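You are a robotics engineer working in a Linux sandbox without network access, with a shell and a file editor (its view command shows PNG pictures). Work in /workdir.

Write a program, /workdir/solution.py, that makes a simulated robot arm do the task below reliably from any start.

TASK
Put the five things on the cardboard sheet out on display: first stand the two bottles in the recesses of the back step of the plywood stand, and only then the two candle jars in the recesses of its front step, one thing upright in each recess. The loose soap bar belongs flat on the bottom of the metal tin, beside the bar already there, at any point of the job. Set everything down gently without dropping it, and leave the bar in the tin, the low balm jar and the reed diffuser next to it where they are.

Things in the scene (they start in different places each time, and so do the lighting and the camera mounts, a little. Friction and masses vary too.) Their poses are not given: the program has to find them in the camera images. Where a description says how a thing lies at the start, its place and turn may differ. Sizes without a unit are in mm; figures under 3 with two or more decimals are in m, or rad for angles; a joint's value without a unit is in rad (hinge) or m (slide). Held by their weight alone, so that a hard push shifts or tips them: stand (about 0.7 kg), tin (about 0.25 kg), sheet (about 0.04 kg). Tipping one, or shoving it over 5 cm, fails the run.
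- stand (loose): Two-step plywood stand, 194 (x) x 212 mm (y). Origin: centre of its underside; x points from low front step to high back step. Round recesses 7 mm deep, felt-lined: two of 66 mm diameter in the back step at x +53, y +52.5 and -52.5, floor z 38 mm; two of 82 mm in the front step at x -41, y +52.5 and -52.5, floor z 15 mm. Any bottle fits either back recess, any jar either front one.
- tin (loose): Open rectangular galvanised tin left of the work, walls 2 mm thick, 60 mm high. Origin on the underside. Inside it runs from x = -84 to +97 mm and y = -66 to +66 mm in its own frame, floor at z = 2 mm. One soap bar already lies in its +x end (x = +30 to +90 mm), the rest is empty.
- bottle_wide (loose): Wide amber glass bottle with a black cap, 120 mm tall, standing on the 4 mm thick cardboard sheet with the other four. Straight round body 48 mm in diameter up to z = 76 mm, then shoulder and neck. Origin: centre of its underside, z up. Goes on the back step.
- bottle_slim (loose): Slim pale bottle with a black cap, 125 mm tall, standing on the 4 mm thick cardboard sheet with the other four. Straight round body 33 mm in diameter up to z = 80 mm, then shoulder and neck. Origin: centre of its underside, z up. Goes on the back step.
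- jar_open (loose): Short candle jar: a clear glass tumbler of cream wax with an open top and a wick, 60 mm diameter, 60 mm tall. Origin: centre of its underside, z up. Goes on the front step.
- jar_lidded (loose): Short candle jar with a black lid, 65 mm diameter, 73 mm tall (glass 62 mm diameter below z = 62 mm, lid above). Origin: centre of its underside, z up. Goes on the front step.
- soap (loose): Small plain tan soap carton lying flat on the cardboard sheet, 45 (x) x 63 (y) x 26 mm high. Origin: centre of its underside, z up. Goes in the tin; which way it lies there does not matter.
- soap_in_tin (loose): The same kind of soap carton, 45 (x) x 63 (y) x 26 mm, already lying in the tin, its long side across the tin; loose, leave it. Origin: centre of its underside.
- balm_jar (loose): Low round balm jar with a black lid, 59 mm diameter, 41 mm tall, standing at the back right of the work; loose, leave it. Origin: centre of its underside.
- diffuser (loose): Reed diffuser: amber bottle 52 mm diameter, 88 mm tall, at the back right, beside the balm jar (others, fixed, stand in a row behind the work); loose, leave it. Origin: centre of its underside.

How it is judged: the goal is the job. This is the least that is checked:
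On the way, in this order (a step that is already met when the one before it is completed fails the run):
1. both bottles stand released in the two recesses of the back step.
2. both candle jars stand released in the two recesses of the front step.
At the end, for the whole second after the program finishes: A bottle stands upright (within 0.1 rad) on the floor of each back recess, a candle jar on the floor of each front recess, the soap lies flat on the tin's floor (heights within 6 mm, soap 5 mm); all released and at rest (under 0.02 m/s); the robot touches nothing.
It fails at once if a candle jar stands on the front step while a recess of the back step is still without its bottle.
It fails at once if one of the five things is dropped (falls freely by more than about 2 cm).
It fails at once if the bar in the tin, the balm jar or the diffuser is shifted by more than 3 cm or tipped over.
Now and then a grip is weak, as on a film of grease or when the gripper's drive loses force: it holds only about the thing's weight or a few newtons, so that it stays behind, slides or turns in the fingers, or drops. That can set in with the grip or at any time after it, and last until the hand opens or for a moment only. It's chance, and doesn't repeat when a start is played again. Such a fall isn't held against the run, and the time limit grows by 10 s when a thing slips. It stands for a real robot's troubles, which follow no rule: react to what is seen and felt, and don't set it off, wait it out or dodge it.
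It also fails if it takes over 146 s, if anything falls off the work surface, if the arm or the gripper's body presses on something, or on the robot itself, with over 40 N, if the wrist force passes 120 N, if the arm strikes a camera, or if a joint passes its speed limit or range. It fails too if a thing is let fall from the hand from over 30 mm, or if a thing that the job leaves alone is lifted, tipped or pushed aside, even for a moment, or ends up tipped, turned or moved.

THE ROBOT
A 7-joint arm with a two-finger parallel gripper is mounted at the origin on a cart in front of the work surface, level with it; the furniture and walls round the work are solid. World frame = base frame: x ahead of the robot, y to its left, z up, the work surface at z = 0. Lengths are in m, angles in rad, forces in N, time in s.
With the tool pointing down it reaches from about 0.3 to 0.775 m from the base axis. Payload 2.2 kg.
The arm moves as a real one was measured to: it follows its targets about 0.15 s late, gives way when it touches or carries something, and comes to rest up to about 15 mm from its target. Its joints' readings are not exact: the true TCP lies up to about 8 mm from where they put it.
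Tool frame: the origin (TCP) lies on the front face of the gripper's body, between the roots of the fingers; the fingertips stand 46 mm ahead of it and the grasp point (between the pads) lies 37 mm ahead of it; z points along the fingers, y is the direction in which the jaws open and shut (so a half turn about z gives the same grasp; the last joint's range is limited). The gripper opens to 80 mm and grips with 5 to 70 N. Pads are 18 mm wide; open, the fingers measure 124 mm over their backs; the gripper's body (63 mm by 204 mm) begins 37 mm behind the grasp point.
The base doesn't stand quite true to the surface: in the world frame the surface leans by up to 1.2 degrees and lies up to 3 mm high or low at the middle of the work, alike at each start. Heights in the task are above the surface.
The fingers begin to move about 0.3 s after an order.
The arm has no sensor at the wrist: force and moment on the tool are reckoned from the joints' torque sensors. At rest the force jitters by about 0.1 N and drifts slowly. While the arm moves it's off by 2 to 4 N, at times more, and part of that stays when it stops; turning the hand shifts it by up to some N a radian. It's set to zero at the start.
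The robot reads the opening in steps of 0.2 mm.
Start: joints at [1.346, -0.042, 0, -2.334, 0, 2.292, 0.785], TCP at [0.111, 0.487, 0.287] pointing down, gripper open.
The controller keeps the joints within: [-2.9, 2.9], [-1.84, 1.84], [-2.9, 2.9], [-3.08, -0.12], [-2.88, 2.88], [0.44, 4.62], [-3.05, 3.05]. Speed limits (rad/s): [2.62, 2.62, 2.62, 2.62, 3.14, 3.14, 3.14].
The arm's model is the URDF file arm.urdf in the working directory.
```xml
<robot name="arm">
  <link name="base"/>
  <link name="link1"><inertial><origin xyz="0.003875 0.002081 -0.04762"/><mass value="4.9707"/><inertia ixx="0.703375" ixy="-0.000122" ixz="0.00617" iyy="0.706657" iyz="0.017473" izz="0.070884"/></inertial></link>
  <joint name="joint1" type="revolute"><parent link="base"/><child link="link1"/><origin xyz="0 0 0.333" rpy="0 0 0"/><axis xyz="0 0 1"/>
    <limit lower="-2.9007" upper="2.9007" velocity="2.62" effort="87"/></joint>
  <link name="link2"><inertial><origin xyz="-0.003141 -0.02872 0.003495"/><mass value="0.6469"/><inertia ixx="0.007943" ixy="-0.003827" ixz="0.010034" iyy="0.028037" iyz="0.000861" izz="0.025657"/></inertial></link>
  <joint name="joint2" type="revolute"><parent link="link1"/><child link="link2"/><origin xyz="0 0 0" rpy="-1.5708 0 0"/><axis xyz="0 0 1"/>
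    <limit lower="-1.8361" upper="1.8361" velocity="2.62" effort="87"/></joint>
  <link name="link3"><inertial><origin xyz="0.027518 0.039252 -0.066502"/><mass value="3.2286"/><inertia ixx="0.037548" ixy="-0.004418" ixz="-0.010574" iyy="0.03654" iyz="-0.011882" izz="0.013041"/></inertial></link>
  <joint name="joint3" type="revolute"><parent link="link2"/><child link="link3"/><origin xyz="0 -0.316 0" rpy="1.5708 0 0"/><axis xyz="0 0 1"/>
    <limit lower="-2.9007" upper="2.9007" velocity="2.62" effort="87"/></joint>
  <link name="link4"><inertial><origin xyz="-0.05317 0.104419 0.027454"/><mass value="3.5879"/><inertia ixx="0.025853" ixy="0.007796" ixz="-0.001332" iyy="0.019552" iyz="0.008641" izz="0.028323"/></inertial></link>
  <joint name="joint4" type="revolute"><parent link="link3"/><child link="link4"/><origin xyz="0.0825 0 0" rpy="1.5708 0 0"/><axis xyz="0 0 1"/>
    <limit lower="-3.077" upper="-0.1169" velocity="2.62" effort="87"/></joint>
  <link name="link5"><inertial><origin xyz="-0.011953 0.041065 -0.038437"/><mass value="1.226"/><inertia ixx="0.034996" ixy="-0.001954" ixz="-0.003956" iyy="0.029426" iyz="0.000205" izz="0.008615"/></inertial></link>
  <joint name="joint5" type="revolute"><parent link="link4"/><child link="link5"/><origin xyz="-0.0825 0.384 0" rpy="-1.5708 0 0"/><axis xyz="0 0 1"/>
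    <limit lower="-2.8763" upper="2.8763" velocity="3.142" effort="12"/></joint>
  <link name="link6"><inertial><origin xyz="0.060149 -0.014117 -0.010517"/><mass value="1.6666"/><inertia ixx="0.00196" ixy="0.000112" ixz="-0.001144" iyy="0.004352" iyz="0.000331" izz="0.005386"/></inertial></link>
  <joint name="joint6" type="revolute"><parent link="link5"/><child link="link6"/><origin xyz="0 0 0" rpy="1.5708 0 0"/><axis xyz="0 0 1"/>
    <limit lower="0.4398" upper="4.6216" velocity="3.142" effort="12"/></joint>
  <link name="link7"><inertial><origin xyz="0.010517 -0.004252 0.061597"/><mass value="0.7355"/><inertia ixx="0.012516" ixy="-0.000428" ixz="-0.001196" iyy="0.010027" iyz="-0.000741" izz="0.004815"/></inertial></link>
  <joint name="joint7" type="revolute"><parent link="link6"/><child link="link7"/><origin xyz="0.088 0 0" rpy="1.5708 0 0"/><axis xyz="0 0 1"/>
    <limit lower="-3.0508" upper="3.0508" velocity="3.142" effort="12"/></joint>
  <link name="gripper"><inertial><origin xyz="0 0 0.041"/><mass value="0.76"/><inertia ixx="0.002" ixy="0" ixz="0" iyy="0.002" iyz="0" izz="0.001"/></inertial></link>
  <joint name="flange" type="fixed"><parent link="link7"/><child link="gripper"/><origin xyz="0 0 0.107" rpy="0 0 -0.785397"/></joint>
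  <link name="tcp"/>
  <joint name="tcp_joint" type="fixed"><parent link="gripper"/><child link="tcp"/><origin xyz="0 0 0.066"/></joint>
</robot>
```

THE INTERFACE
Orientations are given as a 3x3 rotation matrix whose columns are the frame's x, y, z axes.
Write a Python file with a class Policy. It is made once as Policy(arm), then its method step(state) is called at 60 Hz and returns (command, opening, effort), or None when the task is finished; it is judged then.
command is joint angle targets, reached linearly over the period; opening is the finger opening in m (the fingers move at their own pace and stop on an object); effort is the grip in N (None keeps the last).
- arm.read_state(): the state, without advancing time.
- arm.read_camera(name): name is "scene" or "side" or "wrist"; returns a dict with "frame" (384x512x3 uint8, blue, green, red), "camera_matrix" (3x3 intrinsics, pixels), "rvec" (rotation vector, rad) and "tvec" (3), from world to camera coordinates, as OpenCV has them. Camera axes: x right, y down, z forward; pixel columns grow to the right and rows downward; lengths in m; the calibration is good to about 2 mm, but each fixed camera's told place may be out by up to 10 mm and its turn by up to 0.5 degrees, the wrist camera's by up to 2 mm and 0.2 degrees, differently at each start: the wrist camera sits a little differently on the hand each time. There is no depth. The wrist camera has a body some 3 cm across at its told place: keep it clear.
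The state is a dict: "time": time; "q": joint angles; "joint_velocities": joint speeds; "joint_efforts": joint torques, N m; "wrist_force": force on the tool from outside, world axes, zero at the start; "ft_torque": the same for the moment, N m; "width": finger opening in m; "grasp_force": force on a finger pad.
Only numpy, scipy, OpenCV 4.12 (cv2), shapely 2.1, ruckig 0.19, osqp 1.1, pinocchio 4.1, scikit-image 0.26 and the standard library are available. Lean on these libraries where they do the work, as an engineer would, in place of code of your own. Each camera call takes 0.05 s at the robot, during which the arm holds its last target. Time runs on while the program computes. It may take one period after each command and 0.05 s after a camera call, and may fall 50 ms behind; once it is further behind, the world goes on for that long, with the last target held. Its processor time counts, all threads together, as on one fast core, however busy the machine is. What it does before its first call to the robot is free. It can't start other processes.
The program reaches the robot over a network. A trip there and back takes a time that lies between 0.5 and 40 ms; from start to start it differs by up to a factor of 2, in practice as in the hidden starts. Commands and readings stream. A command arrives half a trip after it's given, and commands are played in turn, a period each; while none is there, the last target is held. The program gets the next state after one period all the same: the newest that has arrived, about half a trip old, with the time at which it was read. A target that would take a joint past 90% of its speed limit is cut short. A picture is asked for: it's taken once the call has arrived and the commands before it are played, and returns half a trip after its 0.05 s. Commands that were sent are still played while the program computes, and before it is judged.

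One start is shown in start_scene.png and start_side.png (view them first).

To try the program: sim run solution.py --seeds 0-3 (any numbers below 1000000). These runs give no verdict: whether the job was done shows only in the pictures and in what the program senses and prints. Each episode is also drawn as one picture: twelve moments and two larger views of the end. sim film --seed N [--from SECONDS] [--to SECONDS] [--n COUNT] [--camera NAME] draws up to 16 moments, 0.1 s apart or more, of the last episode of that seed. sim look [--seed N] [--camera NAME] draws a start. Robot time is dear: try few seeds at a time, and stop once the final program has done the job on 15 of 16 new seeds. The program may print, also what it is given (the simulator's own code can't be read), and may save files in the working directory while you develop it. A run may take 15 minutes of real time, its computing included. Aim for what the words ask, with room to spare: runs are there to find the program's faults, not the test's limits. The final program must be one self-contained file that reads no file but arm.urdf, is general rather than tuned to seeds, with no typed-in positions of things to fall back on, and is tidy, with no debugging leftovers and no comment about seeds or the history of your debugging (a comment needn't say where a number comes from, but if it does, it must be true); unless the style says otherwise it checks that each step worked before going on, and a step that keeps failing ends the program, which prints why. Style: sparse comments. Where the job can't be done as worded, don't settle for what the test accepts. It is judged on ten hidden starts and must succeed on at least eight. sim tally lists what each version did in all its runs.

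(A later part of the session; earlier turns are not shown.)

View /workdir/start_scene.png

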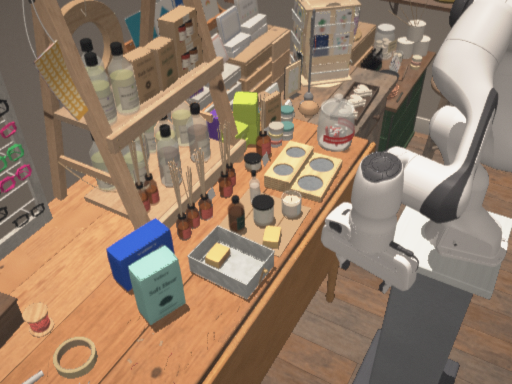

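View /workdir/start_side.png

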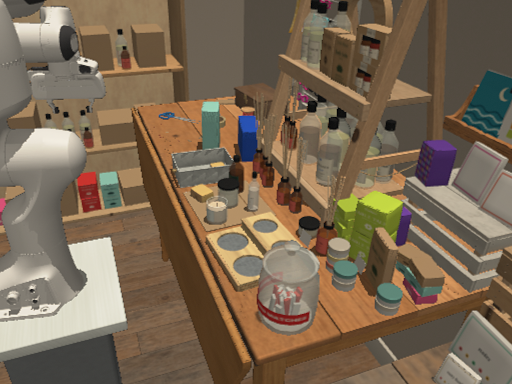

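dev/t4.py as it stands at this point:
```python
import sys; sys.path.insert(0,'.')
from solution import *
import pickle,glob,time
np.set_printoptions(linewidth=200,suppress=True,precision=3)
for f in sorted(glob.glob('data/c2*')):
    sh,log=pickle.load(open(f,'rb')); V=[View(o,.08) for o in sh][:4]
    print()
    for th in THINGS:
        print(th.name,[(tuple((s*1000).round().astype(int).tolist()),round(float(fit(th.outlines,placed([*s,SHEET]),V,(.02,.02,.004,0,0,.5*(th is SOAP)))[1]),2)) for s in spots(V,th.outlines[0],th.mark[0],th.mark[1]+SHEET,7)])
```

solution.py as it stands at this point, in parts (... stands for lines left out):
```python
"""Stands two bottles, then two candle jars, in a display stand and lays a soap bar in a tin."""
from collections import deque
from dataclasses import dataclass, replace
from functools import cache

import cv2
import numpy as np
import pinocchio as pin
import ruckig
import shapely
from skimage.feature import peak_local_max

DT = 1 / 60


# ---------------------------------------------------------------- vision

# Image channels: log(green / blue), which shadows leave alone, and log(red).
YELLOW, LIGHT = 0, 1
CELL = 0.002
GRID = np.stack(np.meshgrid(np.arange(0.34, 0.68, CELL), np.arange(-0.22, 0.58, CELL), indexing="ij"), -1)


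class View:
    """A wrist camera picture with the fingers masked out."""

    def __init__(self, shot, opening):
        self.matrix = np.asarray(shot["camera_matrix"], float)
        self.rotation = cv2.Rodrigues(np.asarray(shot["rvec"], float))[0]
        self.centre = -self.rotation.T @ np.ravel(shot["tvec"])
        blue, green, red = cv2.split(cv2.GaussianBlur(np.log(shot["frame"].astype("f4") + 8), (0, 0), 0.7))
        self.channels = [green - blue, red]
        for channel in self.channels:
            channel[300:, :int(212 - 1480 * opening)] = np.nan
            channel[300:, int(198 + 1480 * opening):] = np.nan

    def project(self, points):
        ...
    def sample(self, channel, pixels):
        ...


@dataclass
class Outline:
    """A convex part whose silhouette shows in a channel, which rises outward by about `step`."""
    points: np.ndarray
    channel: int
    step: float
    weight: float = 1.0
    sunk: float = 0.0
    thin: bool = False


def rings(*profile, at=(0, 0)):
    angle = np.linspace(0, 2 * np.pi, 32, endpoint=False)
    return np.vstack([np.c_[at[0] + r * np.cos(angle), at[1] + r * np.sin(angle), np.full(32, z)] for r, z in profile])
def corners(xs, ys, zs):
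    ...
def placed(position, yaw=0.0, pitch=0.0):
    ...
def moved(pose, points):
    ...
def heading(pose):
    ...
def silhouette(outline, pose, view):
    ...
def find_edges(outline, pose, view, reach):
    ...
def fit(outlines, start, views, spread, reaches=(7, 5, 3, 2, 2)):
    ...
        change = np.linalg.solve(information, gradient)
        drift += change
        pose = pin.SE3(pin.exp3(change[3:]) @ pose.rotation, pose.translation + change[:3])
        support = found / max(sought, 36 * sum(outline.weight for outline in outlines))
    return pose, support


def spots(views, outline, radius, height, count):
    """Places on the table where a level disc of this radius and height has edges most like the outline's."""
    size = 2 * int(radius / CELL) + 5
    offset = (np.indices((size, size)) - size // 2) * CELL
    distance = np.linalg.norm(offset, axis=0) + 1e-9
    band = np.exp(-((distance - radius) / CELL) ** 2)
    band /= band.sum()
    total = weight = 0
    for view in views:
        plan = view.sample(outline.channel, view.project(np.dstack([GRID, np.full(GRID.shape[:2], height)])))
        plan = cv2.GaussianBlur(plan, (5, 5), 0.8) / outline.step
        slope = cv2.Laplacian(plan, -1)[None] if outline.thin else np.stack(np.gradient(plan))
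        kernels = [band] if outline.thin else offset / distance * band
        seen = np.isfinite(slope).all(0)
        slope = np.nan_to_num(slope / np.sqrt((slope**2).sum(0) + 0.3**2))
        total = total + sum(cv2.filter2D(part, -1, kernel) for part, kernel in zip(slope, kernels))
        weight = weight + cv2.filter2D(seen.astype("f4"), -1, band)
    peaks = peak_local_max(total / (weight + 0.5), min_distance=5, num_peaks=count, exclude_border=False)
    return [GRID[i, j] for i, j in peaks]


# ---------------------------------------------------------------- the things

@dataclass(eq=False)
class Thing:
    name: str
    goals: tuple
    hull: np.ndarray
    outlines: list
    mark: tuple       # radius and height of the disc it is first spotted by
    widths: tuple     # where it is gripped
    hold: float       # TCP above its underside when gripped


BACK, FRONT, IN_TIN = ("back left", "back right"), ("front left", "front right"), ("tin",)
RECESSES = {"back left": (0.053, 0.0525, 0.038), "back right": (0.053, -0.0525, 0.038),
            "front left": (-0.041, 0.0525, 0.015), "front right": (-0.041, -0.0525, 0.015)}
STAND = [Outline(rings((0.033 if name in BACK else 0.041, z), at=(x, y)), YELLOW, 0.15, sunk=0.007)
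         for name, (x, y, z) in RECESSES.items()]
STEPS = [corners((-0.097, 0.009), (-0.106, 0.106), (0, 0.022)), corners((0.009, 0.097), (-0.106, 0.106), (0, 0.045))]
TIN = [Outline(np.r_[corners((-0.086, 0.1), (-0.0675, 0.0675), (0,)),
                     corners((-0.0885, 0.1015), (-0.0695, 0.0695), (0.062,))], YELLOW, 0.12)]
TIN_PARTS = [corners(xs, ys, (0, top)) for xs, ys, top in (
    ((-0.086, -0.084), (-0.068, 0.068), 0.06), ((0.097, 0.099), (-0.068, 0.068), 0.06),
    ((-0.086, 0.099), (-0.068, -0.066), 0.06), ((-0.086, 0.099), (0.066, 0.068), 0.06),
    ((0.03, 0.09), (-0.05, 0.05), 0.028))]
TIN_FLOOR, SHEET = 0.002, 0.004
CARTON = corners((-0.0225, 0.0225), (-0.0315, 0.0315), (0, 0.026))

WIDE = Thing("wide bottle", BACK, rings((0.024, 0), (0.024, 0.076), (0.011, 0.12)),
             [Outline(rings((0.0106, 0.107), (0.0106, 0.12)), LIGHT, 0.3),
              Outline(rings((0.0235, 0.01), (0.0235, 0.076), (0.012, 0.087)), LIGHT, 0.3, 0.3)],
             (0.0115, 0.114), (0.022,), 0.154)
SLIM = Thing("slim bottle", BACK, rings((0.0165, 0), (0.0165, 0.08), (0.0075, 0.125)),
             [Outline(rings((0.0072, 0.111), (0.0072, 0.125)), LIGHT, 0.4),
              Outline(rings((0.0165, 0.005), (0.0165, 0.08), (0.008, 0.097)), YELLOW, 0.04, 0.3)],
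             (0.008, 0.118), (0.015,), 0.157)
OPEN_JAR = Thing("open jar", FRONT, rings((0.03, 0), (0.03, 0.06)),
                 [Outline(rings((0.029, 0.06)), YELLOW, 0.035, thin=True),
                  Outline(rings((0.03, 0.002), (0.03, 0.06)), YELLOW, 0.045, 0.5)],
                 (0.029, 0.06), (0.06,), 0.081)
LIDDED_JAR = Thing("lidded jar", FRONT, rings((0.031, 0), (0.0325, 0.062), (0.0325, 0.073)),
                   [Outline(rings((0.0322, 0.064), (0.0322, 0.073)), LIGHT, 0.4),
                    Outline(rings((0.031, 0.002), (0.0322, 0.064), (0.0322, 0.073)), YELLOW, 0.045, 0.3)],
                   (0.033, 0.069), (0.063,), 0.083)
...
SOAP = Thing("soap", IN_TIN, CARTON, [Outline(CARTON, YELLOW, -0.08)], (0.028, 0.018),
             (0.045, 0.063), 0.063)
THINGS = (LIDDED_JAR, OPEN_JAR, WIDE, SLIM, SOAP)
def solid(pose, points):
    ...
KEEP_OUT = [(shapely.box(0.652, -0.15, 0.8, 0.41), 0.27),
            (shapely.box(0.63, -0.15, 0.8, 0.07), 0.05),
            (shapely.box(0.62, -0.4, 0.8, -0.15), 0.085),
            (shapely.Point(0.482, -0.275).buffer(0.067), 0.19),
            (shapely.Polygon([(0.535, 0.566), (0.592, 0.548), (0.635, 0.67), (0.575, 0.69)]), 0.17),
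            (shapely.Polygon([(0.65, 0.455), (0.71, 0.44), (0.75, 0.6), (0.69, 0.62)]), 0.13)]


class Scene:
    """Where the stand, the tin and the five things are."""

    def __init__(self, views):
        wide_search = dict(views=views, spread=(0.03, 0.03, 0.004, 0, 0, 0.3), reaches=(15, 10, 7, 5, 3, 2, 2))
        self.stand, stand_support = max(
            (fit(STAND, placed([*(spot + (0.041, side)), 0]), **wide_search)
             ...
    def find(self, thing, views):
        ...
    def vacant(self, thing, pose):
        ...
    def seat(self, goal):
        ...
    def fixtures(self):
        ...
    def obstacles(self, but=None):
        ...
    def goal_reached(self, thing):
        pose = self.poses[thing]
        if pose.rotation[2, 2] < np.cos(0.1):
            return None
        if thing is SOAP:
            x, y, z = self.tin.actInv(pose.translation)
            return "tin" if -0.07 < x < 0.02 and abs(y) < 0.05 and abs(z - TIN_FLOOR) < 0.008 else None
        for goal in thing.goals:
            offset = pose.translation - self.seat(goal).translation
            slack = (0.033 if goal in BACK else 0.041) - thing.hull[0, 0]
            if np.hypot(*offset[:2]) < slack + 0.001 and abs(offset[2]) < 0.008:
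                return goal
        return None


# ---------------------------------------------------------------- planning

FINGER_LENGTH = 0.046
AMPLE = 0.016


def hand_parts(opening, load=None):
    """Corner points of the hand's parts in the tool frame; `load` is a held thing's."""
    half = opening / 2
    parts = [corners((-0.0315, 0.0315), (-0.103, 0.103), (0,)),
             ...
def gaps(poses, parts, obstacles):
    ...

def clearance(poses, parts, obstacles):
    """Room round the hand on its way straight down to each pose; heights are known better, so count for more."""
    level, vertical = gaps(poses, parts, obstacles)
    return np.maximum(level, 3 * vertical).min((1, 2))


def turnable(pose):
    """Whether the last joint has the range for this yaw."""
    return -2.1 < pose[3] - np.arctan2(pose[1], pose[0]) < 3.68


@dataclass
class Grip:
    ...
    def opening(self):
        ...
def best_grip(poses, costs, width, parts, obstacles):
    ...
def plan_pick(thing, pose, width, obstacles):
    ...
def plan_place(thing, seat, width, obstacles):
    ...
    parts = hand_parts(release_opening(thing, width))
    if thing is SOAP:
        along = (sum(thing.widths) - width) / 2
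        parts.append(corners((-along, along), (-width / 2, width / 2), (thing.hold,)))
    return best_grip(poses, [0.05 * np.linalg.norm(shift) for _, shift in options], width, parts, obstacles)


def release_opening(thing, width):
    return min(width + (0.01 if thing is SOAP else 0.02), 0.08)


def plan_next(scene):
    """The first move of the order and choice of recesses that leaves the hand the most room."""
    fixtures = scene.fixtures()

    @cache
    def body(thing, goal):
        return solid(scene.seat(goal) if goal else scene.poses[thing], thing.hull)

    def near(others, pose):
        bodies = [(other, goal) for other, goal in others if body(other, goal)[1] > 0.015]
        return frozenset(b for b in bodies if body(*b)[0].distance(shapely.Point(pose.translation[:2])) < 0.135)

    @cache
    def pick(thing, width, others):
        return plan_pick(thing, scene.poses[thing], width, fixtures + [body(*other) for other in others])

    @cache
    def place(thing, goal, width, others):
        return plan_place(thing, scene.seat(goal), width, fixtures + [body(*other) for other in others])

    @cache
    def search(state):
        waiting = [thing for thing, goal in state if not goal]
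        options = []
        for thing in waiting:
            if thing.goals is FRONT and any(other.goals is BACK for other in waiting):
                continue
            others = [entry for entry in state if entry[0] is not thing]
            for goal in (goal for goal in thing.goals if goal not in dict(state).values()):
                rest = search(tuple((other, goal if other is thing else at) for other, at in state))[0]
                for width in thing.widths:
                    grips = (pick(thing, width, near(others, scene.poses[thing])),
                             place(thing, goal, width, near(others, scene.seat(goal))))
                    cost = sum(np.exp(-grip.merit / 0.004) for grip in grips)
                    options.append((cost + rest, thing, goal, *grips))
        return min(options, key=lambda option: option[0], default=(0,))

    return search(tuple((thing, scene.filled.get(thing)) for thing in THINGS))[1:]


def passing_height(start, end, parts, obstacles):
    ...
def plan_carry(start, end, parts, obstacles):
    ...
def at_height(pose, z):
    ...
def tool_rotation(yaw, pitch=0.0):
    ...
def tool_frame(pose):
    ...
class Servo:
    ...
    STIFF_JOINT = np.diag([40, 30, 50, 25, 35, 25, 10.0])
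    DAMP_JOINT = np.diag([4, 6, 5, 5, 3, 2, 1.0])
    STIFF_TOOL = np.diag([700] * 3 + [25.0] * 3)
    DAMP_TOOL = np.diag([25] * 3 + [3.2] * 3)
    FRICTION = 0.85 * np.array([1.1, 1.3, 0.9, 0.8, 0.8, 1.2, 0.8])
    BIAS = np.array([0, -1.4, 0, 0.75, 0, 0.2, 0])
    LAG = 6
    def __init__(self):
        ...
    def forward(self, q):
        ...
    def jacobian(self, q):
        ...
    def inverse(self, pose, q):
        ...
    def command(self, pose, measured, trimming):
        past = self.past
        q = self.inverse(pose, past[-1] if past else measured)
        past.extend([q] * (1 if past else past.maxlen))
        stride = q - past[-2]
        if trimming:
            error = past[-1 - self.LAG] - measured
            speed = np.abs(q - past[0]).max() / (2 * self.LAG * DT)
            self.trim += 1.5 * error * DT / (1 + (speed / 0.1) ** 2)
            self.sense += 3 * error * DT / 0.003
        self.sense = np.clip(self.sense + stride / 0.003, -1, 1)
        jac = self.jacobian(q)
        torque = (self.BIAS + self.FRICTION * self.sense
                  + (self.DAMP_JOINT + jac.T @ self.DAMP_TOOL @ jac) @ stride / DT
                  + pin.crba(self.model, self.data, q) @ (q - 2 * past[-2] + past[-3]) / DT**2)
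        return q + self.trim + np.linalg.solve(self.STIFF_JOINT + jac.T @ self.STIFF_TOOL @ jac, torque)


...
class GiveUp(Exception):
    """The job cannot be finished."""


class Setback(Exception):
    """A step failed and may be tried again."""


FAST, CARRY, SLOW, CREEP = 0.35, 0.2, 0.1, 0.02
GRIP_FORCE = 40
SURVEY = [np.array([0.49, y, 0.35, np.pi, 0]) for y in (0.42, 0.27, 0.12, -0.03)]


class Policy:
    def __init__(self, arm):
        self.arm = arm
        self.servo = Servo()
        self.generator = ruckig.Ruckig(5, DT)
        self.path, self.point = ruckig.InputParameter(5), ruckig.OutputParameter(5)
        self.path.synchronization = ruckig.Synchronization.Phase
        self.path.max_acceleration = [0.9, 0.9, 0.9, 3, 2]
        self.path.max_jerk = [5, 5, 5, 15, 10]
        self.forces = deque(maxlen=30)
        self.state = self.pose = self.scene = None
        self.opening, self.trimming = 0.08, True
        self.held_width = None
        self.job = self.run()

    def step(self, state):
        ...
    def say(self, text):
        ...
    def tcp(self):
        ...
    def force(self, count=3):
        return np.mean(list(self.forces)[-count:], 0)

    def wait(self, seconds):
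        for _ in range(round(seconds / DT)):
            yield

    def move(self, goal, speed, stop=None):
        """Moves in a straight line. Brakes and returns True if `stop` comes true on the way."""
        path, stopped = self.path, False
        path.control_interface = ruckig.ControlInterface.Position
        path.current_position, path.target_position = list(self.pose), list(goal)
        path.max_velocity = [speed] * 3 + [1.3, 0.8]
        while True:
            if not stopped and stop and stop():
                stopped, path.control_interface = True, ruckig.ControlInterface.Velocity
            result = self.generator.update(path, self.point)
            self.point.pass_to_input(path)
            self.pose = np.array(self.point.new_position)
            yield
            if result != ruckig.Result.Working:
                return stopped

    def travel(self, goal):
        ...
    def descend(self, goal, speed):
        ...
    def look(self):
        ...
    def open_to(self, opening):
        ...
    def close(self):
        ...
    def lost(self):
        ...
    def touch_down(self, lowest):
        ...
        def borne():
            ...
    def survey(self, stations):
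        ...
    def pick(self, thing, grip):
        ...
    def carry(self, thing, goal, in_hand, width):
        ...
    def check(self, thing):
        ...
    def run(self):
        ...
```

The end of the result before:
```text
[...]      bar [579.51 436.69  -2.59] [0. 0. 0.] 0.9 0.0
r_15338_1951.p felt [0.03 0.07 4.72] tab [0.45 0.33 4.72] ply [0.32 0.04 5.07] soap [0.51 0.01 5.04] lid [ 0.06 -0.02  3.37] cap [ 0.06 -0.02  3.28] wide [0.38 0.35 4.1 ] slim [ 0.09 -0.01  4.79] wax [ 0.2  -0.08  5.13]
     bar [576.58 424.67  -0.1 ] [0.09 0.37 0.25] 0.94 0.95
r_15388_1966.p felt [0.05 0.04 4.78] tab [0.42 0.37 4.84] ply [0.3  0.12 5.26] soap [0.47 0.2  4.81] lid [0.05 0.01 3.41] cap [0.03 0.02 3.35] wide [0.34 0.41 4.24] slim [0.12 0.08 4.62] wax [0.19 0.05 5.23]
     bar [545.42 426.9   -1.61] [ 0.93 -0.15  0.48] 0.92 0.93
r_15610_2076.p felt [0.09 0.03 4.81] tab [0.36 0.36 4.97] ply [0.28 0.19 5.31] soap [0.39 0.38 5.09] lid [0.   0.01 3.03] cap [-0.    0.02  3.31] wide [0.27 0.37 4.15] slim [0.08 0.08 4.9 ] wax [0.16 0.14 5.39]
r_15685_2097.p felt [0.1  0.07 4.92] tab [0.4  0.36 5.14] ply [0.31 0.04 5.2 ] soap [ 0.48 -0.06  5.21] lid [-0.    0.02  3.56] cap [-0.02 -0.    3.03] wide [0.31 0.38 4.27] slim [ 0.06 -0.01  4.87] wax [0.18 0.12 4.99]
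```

```bash
cd /workdir; cp solution.py dev/v1.py; python3 - <<'E'
s=open('solution.py').read()
def rep(a,b):
    global s
    assert s.count(a)==1,(a,s.count(a)); s=s.replace(a,b)
def cut(a,b,new):
    global s
    i=s.index(a); j=s.index(b,i) if b else len(s); s=s[:i]+new+s[j:]
rep("from dataclasses import dataclass, replace","from dataclasses import dataclass")
cut("# Image channels","class View",'''# Image channels. Shadows leave the first three alone: log(green / blue), log(red / green), yellow that is not red.
YELLOW, RED, TAN, LIGHT = range(4)
BLACK = {YELLOW: (-0.1, 0.4), RED: (-0.15, 0.33), LIGHT: (0, 4.3)}
AMBER = {RED: (0.25, 0.7), LIGHT: (0, 4.65)}
PALE = {YELLOW: (0, 0.3), RED: (-0.2, 0.25), LIGHT: (4.1, 6)}
WAX = {YELLOW: (0.13, 0.4), RED: (-0.2, 0.3), LIGHT: (4.1, 6)}
GREY = {YELLOW: (-0.1, 0.3), RED: (-0.15, 0.25)}
CARDBOARD = {TAN: (0.41, 0.8)}

CELL = 0.002
GRID = np.stack(np.meshgrid(np.arange(0.3, 0.72, CELL), np.arange(-0.28, 0.62, CELL), indexing="ij"), -1)
WORKSPACE = shapely.box(0.365, -0.22, 0.64, 0.54) & shapely.Point(0, 0).buffer(0.76)
IN_WORKSPACE = shapely.contains_xy(WORKSPACE, GRID[..., 0], GRID[..., 1])


''')
rep("self.channels = [green - blue, red]","""self.channels = [green - blue, red - green, green - blue - 1.5 * np.maximum(red - green - 0.3, 0),
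                         np.maximum(np.maximum(blue, green), red)]""")
rep('''    step: float
''','''    step: float
    colour: dict
''')
cut("def spots(","# ---------------------------------------------------------------- the things",'''def colour_match(outlines, pose, views):
    """How much of the inside of the outlines has the right colour, 0 to 1."""
    shares = []
    for outline in outlines:
        right = seen = 0
        for view in views:
            border = view.project(silhouette(outline, pose, view)[0])
            inside = border.mean(0) + np.array([0.3, 0.55, 0.75])[:, None, None] * (border - border.mean(0))
            values = [(view.sample(channel, inside), *limits) for channel, limits in outline.colour.items()]
            right += np.all([(low < value) & (value < high) for value, low, high in values], 0).sum()
            seen += np.isfinite(values[0][0]).sum()
        shares.append(min(right / max(seen, 1) / 0.6, 1))
    return np.average(shares, weights=[outline.weight for outline in outlines])


def best_fit(outlines, starts, views, spread, reaches=(7, 5, 3, 2, 2), allowed=lambda pose: True):
    """The best of the fits from several starts, scored by edges and colour."""
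    fits = [fit(outlines, start, views, spread, reaches) for start in starts]
    scored = [(pose, support * colour_match(outlines, pose, views)) for pose, support in fits if allowed(pose)]
    return max(scored, key=lambda result: result[1], default=(None, 0.0))


def propose(outline, views, rests, count):
    """Slides the outline's footprint over the workspace in each resting pose; returns the best matching poses."""
    height = moved(rests[0], outline.points)[:, 2].mean()
    slopes, seen = 0, 0
    for view in views:
        plan = view.sample(outline.channel, view.project(np.dstack([GRID, np.full(GRID.shape[:2], height)])))
        plan = cv2.GaussianBlur(plan, (5, 5), 0.8) / outline.step
        slope = cv2.Laplacian(plan, -1)[None] if outline.thin else np.stack(np.gradient(plan))
        seen = seen + np.isfinite(slope).all(0)
        slopes = slopes + np.nan_to_num(slope / np.sqrt((slope**2).sum(0) + 0.3**2))
    slopes = (slopes / (seen + 0.5)).astype("f4")
    matches = []
    for rest in rests:
        footprint = cv2.convexHull((moved(rest, outline.points)[:, 1::-1] / CELL).astype("f4"))
        half = int(np.abs(footprint).max()) + 4
        shape = cv2.fillConvexPoly(np.zeros((2 * half + 1,) * 2, "f4"), ((footprint + half) * 16).astype("i4"), 1, shift=4)
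        kernels = -np.stack(np.gradient(cv2.GaussianBlur(shape, (0, 0), 0.7)))
        if outline.thin:
            kernels = (kernels**2).sum(0)[None]
        kernels /= np.linalg.norm(kernels, axis=0).sum()
        matches.append(sum(cv2.filter2D(slope, -1, kernel) for slope, kernel in zip(slopes, kernels)))
    peaks = peak_local_max(np.max(matches, 0) * IN_WORKSPACE, min_distance=4, num_peaks=count, exclude_border=False)
    return [placed([*GRID[i, j], 0]) * rests[np.argmax([match[i, j] for match in matches])] for i, j in peaks]


''')
cut("@dataclass(eq=False)","BACK, FRONT",'''@dataclass(eq=False)
class Thing:
    name: str
    goals: tuple
    hull: np.ndarray
    outlines: list
    widths: tuple  # across which it can be gripped
    hold: float    # height of the TCP above its underside when gripped


''')
rep("YELLOW, 0.15, sunk","YELLOW, 0.15, GREY, sunk")
rep("YELLOW, 0.12)]","YELLOW, 0.12, GREY)]")
cut("WIDE = Thing","THINGS = ",'''# The bottles are too tall for the fingers to reach the body from above; they are held by the straight part of the cap.
WIDE = Thing("wide bottle", BACK, rings((0.024, 0), (0.024, 0.076), (0.011, 0.12)),
             [Outline(rings((0.0106, 0.107), (0.0106, 0.12)), LIGHT, 0.3, BLACK),
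              Outline(rings((0.0235, 0.01), (0.0235, 0.076), (0.012, 0.087)), LIGHT, 0.3, AMBER, 0.4)], (0.021,), 0.1575)
SLIM = Thing("slim bottle", BACK, rings((0.0165, 0), (0.0165, 0.08), (0.0075, 0.125)),
             [Outline(rings((0.0072, 0.111), (0.0072, 0.125)), LIGHT, 0.4, BLACK),
              Outline(rings((0.0165, 0.005), (0.0165, 0.08), (0.008, 0.097)), YELLOW, 0.04, PALE, 0.4)], (0.0145,), 0.161)
OPEN_JAR = Thing("open jar", FRONT, rings((0.03, 0), (0.03, 0.06)),
                 [Outline(rings((0.029, 0.06)), YELLOW, 0.03, WAX, thin=True),
                  Outline(rings((0.029, 0.06)), LIGHT, -0.08, WAX, 0.5, thin=True),
                  Outline(rings((0.03, 0.002), (0.03, 0.06)), YELLOW, 0.04, WAX, 0.5)], (0.06,), 0.081)
LIDDED_JAR = Thing("lidded jar", FRONT, rings((0.031, 0), (0.0325, 0.062), (0.0325, 0.073)),
                   [Outline(rings((0.0322, 0.064), (0.0322, 0.073)), LIGHT, 0.4, BLACK),
                    Outline(rings((0.031, 0.002), (0.0322, 0.064), (0.0322, 0.073)), YELLOW, 0.04, GREY, 0.3)], (0.062,), 0.083)
# The soap is held by its top 9 mm only, so that the gripper's body stays above the tin's rim.
SOAP = Thing("soap", IN_TIN, CARTON, [Outline(CARTON, TAN, -0.08, CARDBOARD)], (0.045, 0.063), 0.063)
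''')
cut("class Scene:","    def seat(",'''def centre(thing, pose):
    return moved(pose, thing.hull).mean(0)


def top(thing, pose):
    return moved(pose, thing.hull)[:, 2].max()


def freedom(thing, shift, rise, tilt):
    return shift, shift, rise, tilt, tilt, 0.3 * (thing is SOAP)


class Scene:
    """Where the stand, the tin and the five things are."""

    def __init__(self):
        self.stand = self.tin = None
        self.poses, self.filled = {}, {}

    def update(self, views):
        search = dict(views=views, spread=(0.03, 0.03, 0.004, 0, 0, 0.3), reaches=(15, 10, 7, 5, 3, 2, 2))
        stands = [self.stand] if self.stand else [
            start * placed([0, side, 0]) for start in propose(STAND[2], views, [placed([0, 0, 0])], 3) for side in (0, 0.105)]
        tins = [self.tin] if self.tin else propose(TIN[0], views, [placed([0, 0, 0], yaw) for yaw in np.arange(-3, 4) / 8], 4)
        (self.stand, stand_score), (self.tin, tin_score) = best_fit(STAND, stands, **search), best_fit(TIN, tins, **search)
        if stand_score < 0.15 or tin_score < 0.25:
            raise GiveUp("cannot find the stand and the tin")
        known, self.poses, self.filled = self.poses, {}, {}
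        for thing, pose in known.items():
            pose, score = best_fit(thing.outlines, [pose], views, freedom(thing, 0.01, 0.003, 0.03))
            if score > 0.5 and self.plausible(thing, pose):
                self.note(thing, pose)
        for thing in THINGS:
            if thing not in self.poses:
                pose, score = self.search(thing, views, (SHEET, 0.02, 0.042) if known else (SHEET,))
                if score < 0.35:
                    raise GiveUp(f"cannot find the {thing.name} standing within reach")
                self.note(thing, pose)

    def search(self, thing, views, levels):
        yaws = np.arange(-6, 6) * np.pi / 12 if thing is SOAP else (0,)
        starts = [start for z in levels for start in propose(thing.outlines[0], views, [placed([0, 0, z], yaw) for yaw in yaws], 7)]
        return best_fit(thing.outlines, starts, views, freedom(thing, 0.02, 0.004 if len(views) > 1 else 0.001, 0.03),
                        (10, 7, 5, 3, 2, 2), lambda pose: self.plausible(thing, pose))

    def plausible(self, thing, pose):
        """Whether the pose is in the workspace, off the bar in the tin and clear of the other things."""
        spot = shapely.Point(centre(thing, pose)[:2])
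        taken = KEEP_OUT + [solid(self.tin, TIN_PARTS[-1])] + [
            solid(at, other.hull) for other, at in self.poses.items() if other is not thing]
        return WORKSPACE.contains(spot) and not any(area.contains(spot) for area, _ in taken)

    def note(self, thing, pose):
        self.poses[thing] = pose
        self.filled.pop(thing, None)
        if goal := self.goal_reached(thing):
            self.filled[thing] = goal

''')
rep("pose.rotation[2, 2] < np.cos(0.1)","pose.rotation[2, 2] < np.cos(0.08)")
cut("def turnable","def release_opening",'''def reachable(pose):
    """Whether the arm gets there and its last joint has the range for the yaw."""
    return np.hypot(*pose[:2]) < 0.77 and -2.1 < pose[3] - np.arctan2(pose[1], pose[0]) < 3.68


@dataclass
class Grip:
    pose: np.ndarray
    width: float
    opening: float
    room: float
    merit: float


def best_grip(poses, costs, width, opening, obstacles, load=None):
    poses = np.array(poses)
    room = np.where([reachable(pose) for pose in poses], clearance(poses, hand_parts(opening, load), obstacles), -0.01)
    merit = np.minimum(room, AMPLE) + 0.05 * np.minimum(room, 2 * AMPLE) - costs - 0.001 * np.abs(poses[:, 3] - np.pi)
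    best = np.argmax(merit + (room > LEAST))
    return Grip(poses[best], width, opening, room[best], merit[best])


def plan_pick(thing, pose, width, obstacles):
    if thing is SOAP:
        above = centre(thing, pose) + [0, 0, thing.hold - 0.013]
        square = (heading(pose) + (np.pi / 2 if width == thing.widths[0] else 0) - 0.8) % np.pi + 0.8
        twists, across = ((0, 0.2, 0.4), 0.009) if width == thing.widths[0] else ((0, 0.1, 0.2), 0.002)
        options = [(square + half_turn + twist, (x, y, 0), 0.02 * abs(twist) + 0.25 * (abs(x) + abs(y)))
                   for half_turn in (0, np.pi, -np.pi) for twist in {*twists, *np.negative(twists)}
                   for x in (-0.008, 0, 0.008) for y in (-across, 0, across) if 0 < square + half_turn < 4.5]
        opening = 0.08
    else:
        gripped = thing.hold - FINGER_LENGTH
        above = pose.act(np.array([0, 0, gripped])) + [0, 0, FINGER_LENGTH]
        options = [(yaw, (0, 0, 0), 0) for yaw in np.pi + np.arange(-24, 10) * np.pi / 24]
        opening = min(width + 0.025, 0.08)
    poses = [np.r_[above + tool_rotation(yaw) @ shift, yaw, 0] for yaw, shift, _ in options]
    return best_grip(poses, np.array([cost for *_, cost in options]), width, opening, obstacles)


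def plan_place(thing, seat, width, obstacles):
    """Tool pose for a thing that hangs centred in the hand."""
    above, load = seat.translation + [0, 0, thing.hold], None
    if thing is SOAP:
        options = [(heading(seat) + np.pi + twist, seat.rotation @ [x, y, 0])
                   for twist in (-0.15, 0, 0.15) for x in (-0.012, -0.006, 0, 0.006) for y in (-0.008, -0.004, 0, 0.004)]
        along = (sum(thing.widths) - width) / 2
        load = corners((-along, along), (-width / 2, width / 2), (thing.hold,))
    else:
        options = [(yaw, np.zeros(3)) for yaw in np.pi + np.arange(-12, 10) * np.pi / 24]
    poses = [np.r_[above + shift, yaw, 0] for yaw, shift in options]
    costs = np.array([0.05 * np.linalg.norm(shift) for _, shift in options])
    return best_grip(poses, costs, width, min(width + (0.008 if thing is SOAP else 0.02), 0.08), obstacles, load)


''')
cut("def release_opening","def plan_next","")
rep("AMPLE = 0.016","LEAST, AMPLE = 0.003, 0.016")
rep('''        bodies = [(other, goal) for other, goal in others if body(other, goal)[1] > 0.015]
        return frozenset(b for b in bodies if body(*b)[0].distance(shapely.Point(pose.translation[:2])) < 0.135)
''','''        spot = shapely.Point(pose.translation[:2])
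        return frozenset(other for other in others if body(*other)[0].distance(spot) < 0.14)

    def reaches_over(thing, goal, others):
        source = scene.poses[thing].translation
        distance = {at: np.linalg.norm(scene.seat(at).translation - source) for at in thing.goals}
        return any(distance.get(at, np.inf) < distance[goal] for _, at in others)
''')
rep('''                    cost = sum(np.exp(-grip.merit / 0.004) for grip in grips)
''','''                    cost = sum(np.exp(-grip.merit / 0.004) + 10 * (grip.room <= LEAST) for grip in grips)
                    # The soap creeps over the sheet, so it goes early where there is room.
                    cost += 0.04 * reaches_over(thing, goal, others) + 0.02 * (SOAP in waiting)
''')
rep('''        return q + self.trim + np.linalg.solve(self.STIFF_JOINT + jac.T @ self.STIFF_TOOL @ jac, torque)''',
'''        target = q + self.trim + np.linalg.solve(self.STIFF_JOINT + jac.T @ self.STIFF_TOOL @ jac, torque)
        return np.clip(target, self.model.lowerPositionLimit + 0.03, self.model.upperPositionLimit - 0.03)''')
cut("FAST, CARRY","class Policy",'''FAST, CARRY, SLOW, CREEP = 0.35, 0.2, 0.1, 0.02
GRIP_FORCE = 40
SURVEY = [np.array([x, y, 0.35, np.pi, 0])
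          for x, y in ((0.49, 0.42), (0.49, 0.26), (0.57, 0.22), (0.49, 0.1), (0.57, -0.03), (0.49, -0.05))]
CLOSE_UP = (12, 8, 5, 3, 2, 2)


''')
rep("self.state = self.pose = self.scene = None","self.scene = Scene()\n        self.state = self.pose = None")
cut("    def move(self",None,'''    def move(self, goal, speed, stop=lambda: False):
        """Moves in a straight line. Brakes and returns True if `stop` comes true on the way."""
        path, rest, stopped, struck = self.path, self.force(6), False, False
        path.control_interface = ruckig.ControlInterface.Position
        path.current_position, path.target_position = list(self.pose), list(goal)
        path.max_velocity = [speed] * 3 + [1.3, 0.8]
        rising = np.allclose(goal[:2], self.pose[:2]) and goal[2] > self.pose[2]
        while True:
            struck = struck or (not rising and np.linalg.norm(self.force() - self.force(30)) > 10)
            if not stopped and (struck or stop()):
                stopped, path.control_interface = True, ruckig.ControlInterface.Velocity
            result = self.generator.update(path, self.point)
            self.point.pass_to_input(path)
            self.pose = np.array(self.point.new_position)
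            yield
            if result != ruckig.Result.Working:
                if struck:
                    raise Setback("the hand struck something")
                return stopped

    def travel(self, goal):
        """Takes the empty hand over everything in the way."""
        height = goal[2]
        if self.scene.stand:
            height = max(height, passing_height(self.pose, goal, hand_parts(0.08), self.scene.obstacles()) + 0.01)
        if height > self.pose[2] + 1e-3 and self.scene.stand:
            yield from self.move(at_height(self.pose, height), FAST)
        yield from self.move(at_height(goal, height), FAST)
        if height > goal[2] + 1e-3:
            yield from self.descend(goal, CARRY)

    def pushed_up(self, force):
        rest = self.force(6)[2]
        return lambda: self.force()[2] - rest > force

    def descend(self, goal, speed):
        if (yield from self.move(goal, speed, self.pushed_up(7))):
            raise Setback("the hand met something on its way down")

    def look(self):
        yield from self.wait(0.25)
        return View(self.arm.read_camera("wrist"), self.state["width"])

    def open_to(self, opening):
        self.opening, self.held_width = opening, None
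        for _ in range(120):
            if self.state["width"] > opening - 0.002:
                self.trimming = True
                return
            yield
        raise GiveUp("the fingers do not open")

    def close(self):
        self.opening, self.trimming = 0.0, False
        widths = deque(maxlen=10)
        for tick in range(120):
            yield
            widths.append(self.state["width"])
            if tick > 36 and np.ptp(widths) < 0.0005:
                break
        self.held_width = self.state["width"]

    def lost(self):
        return self.state["width"] < min(0.7 * self.held_width, self.held_width - 0.004)

    def touch_down(self, lowest):
        """Creeps down until the load is borne from below, then eases off."""
        self.trimming = False
        borne = self.pushed_up(3)
        yield from self.move(at_height(self.pose, lowest), CREEP, lambda: borne() or self.lost())
        yield from self.wait(0.15)
        yield from self.move(at_height(self.pose, max(self.pose[2], self.tcp().translation[2] - 0.001)), CREEP)

    def survey(self):
        views = []
        self.opening = 0.08
        for station in sorted(SURVEY, key=lambda station: station[1] * (-1 if self.pose[1] > 0.2 else 1)):
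            yield from self.travel(station)
            views.append((yield from self.look()))
        self.scene.update(views)

    def sight(self, thing, grip):
        """Looks at a thing from just above. Returns whether it still is where the grip was planned for."""
        scene, expected = self.scene, self.scene.poses[thing]
        self.opening = 0.08
        yield from self.travel(at_height(grip.pose, top(thing, expected) + FINGER_LENGTH + (0.08 if thing is SOAP else 0.04)))
        view = yield from self.look()
        pose, score = best_fit(thing.outlines, [expected], [view], freedom(thing, 0.005, 0.0015, 0.01), CLOSE_UP)
        if score < 0.6:
            pose, score = max((pose, score), scene.search(thing, [view], (expected.translation[2],)), key=lambda found: found[1])
        if score < 0.4:
            raise Setback(f"the {thing.name} is not where it was seen")
        scene.note(thing, pose)
        return np.linalg.norm(pose.translation - expected.translation) < 0.008 and thing not in scene.filled

    def pick(self, thing, width):
        """Grips a thing from above. Returns its pose in the tool frame."""
        pose = self.scene.poses[thing]
        grip = plan_pick(thing, pose, width, self.scene.obstacles(but=thing))
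        if grip.room <= LEAST:
            raise Setback(f"no room to grip the {thing.name}")
        self.opening = grip.opening
        if abs(grip.pose[3] - self.pose[3]) > 0.15:
            yield from self.travel(at_height(grip.pose, self.pose[2]))
        yield from self.descend(at_height(grip.pose, top(thing, pose) + FINGER_LENGTH + 0.012), SLOW)
        yield from self.wait(0.2)
        yield from self.descend(grip.pose, SLOW)
        yield from self.wait(0.2)
        in_hand = self.tcp().actInv(pose)
        in_hand.translation = in_hand.translation * [1, 0, 1]
        yield from self.close()
        if not -0.005 < self.held_width - width < (0.014 if thing is SOAP else 0.005):
            problem = f"the fingers closed to {1000 * self.held_width:.0f} mm on the {thing.name}"
        elif self.state["grasp_force"] < GRIP_FORCE / 2:
            problem = f"the grip on the {thing.name} is weak"
        else:
            self.trimming = True
            return in_hand
        yield from self.open_to(grip.opening)
        raise Setback(problem)

    def carry(self, thing, goal, in_hand):
        obstacles, seat = self.scene.obstacles(but=thing), self.scene.seat(goal)
        width = min(thing.widths, key=lambda width: abs(width - self.held_width))
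        place = plan_place(thing, seat, width, obstacles)
        end = place.pose + np.r_[[0, 0, -thing.hold] - tool_rotation(place.pose[3]) @ in_hand.translation, 0, 0]
        for pose in plan_carry(self.pose, end, hand_parts(width, moved(in_hand, thing.hull)), obstacles):
            if (yield from self.move(pose, CARRY, self.lost)):
                raise Setback(f"the {thing.name} slipped out of the fingers")
        borne = self.pushed_up(6)
        if not (yield from self.move(at_height(end, end[2] + 0.01), SLOW, lambda: borne() or self.lost())):
            yield from self.wait(0.25)
            yield from self.touch_down(end[2] - 0.008)
        self.scene.poses[thing] = self.tcp() * in_hand
        yield from self.open_to(min(place.opening + max(self.held_width - width, 0), 0.08))

    def check(self, thing):
        scene = self.scene
        yield from self.move(at_height(self.pose, top(thing, scene.poses[thing]) + FINGER_LENGTH + 0.07), CARRY)
        view = yield from self.look()
        pose, score = best_fit(thing.outlines, [scene.poses[thing]], [view], freedom(thing, 0.005, 0.0015, 0.03), CLOSE_UP)
        if score > 0.4:
            scene.note(thing, pose)
        if thing not in scene.filled:
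            raise Setback(f"the {thing.name} is not in its place")
        self.say(f"{thing.name}: {scene.filled[thing]}")

    def back_off(self):
        """Sets down whatever is still held and takes the hand up."""
        if self.held_width and not self.lost():
            yield from self.touch_down(FINGER_LENGTH + 0.01)
            yield from self.open_to(min(self.held_width + 0.015, 0.08))
        self.held_width, self.trimming = None, True
        yield from self.move(at_height(self.pose, max(self.pose[2], 0.3)), CARRY)

    def shelve_next(self):
        thing, goal, grip, place = plan_next(self.scene)
        if min(grip.room, place.room) <= LEAST:
            raise Setback(f"no room to move the {thing.name}")
        if (yield from self.sight(thing, grip)):
            in_hand = yield from self.pick(thing, grip.width)
            yield from self.carry(thing, goal, in_hand)
            yield from self.check(thing)

    def run(self):
        tcp = self.tcp()
        self.pose = np.r_[tcp.translation, heading(tcp), 0]
        try:
            yield from self.survey()
            setbacks = 0
            while len(self.scene.filled) < len(THINGS):
                done = len(self.scene.filled)
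                try:
                    yield from self.shelve_next()
                except Setback as reason:
                    self.say(reason)
                    setbacks += 1
                    yield from self.back_off()
                    if setbacks > 3:
                        raise
                    yield from self.survey()
                setbacks *= len(self.scene.filled) <= done
            self.say("done")
        except (GiveUp, Setback) as reason:
            self.say(f"giving up: {reason}")
''')
rep("path, rest, stopped, struck = self.path, self.force(6), False, False","path, stopped, struck = self.path, False, False")
open('solution.py','w').write(s)
E
cat > dev/t4.py <<'E'
import sys; sys.path.insert(0,'.')
from solution import *
import solution as S
import pickle,glob,time
np.set_printoptions(linewidth=200,suppress=True,precision=3)
for f in sys.argv[1:] or sorted(glob.glob('data/c2*'))+sorted(glob.glob('data/r_*')):
    sh,log=pickle.load(open(f,'rb')); V=[View(o,.08) for o in sh[:6] if o['st']['time']<10 and View(o,.08).centre[2]>.38]
    t=time.time(); sc=Scene(); sc.update(V); print(f,len(V),round(time.time()-t,2),[round(float(best_fit(m,[p],V,(.01,.01,.004,0,0,.1))[1]),2) for m,p in ((STAND,sc.stand),(TIN,sc.tin))],end=' ')
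    for th in THINGS:
        p=sc.poses[th]; s=best_fit(th.outlines,[p],V,freedom(th,.01,.003,.03))[1]
        real=sc.plausible; sc.plausible=lambda t_,q: real(t_,q) and np.linalg.norm((q.translation-p.translation)[:2])>.03
        s2=sc.search(th,V,(SHEET,.02,.042))[1]; del sc.plausible
        print(f'| {th.name[:4]} {s:.2f} {s2:.2f} t{np.arccos(p.rotation[2,2]):.3f}',end=' ')
    print()
E
python3 dev/t4.py
```

```text
data/c2_1799214586.167.pkl 4 1.8 [0.81, 0.75] | lidd 0.84 0.17 t0.012 | open 0.78 0.17 t0.017 | wide 0.74 0.18 t0.029 | slim 0.66 0.38 t0.024 | soap 0.63 0.00 t0.011 
data/c2_1799214586.566.pkl 4 1.17 [0.78, 0.87] | lidd 0.94 0.29 t0.005 | open 0.88 0.28 t0.013 | wide 0.86 0.17 t0.030 | slim 0.90 0.25 t0.038 | soap 0.78 0.04 t0.005 
data/c2_1799214587.962.pkl 4 1.73 [0.76, 0.85] | lidd 0.90 0.23 t0.019 | open 0.96 0.24 t0.013 | wide 0.85 0.47 t0.029 | slim 0.86 0.33 t0.043 | soap 0.70 0.02 t0.008 
data/c2_1799214588.331.pkl 4 1.24 [0.79, 0.78] | lidd 0.72 0.21 t0.011 | open 0.78 0.24 t0.018 | wide 0.65 0.20 t0.037 | slim 0.60 0.36 t0.013 | soap 0.59 0.06 t0.004 
data/c2_1799214618.755.pkl 4 1.12 [0.77, 0.81] | lidd 0.89 0.23 t0.019 | open 0.90 0.34 t0.016 | wide 0.89 0.22 t0.026 | slim 0.85 0.31 t0.043 | soap 0.84 0.00 t0.018 
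data/r_15003_1736.pkl 4 1.22 [0.78, 0.85] | lidd 0.96 0.22 t0.013 | open 0.88 0.30 t0.021 | wide 0.90 0.21 t0.033 | slim 0.90 0.34 t0.043 | soap 0.78 0.21 t0.008 
data/r_15004_1737.pkl 4 1.05 [0.77, 0.84] | lidd 0.89 0.20 t0.012 | open 0.88 0.23 t0.015 | wide 0.85 0.21 t0.016 | slim 0.88 0.30 t0.042 | soap 0.72 0.38 t0.002 
data/r_15299_1915.pkl 4 1.34 [0.81, 0.85] | lidd 0.80 0.36 t0.013 | open 0.85 0.26 t0.024 | wide 0.84 0.23 t0.037 | slim 0.75 0.30 t0.032 | soap 0.66 0.06 t0.035 
Traceback (most recent call last):
  File "/workdir/dev/t4.py", line 8, in <module>
    t=time.time(); sc=Scene(); sc.update(V); print(f,len(V),round(time.time()-t,2),[round(float(best_fit(m,[p],V,(.01,.01,.004,0,0,.1))[1]),2) for m,p in ((STAND,sc.stand),(TIN,sc.tin))],end=' ')
                               ~~~~~~~~~^^^
  File "/workdir/solution.py", line 295, in update
    raise GiveUp(f"cannot find the {thing.name} standing within reach")
solution.GiveUp: cannot find the open jar standing within reach
```

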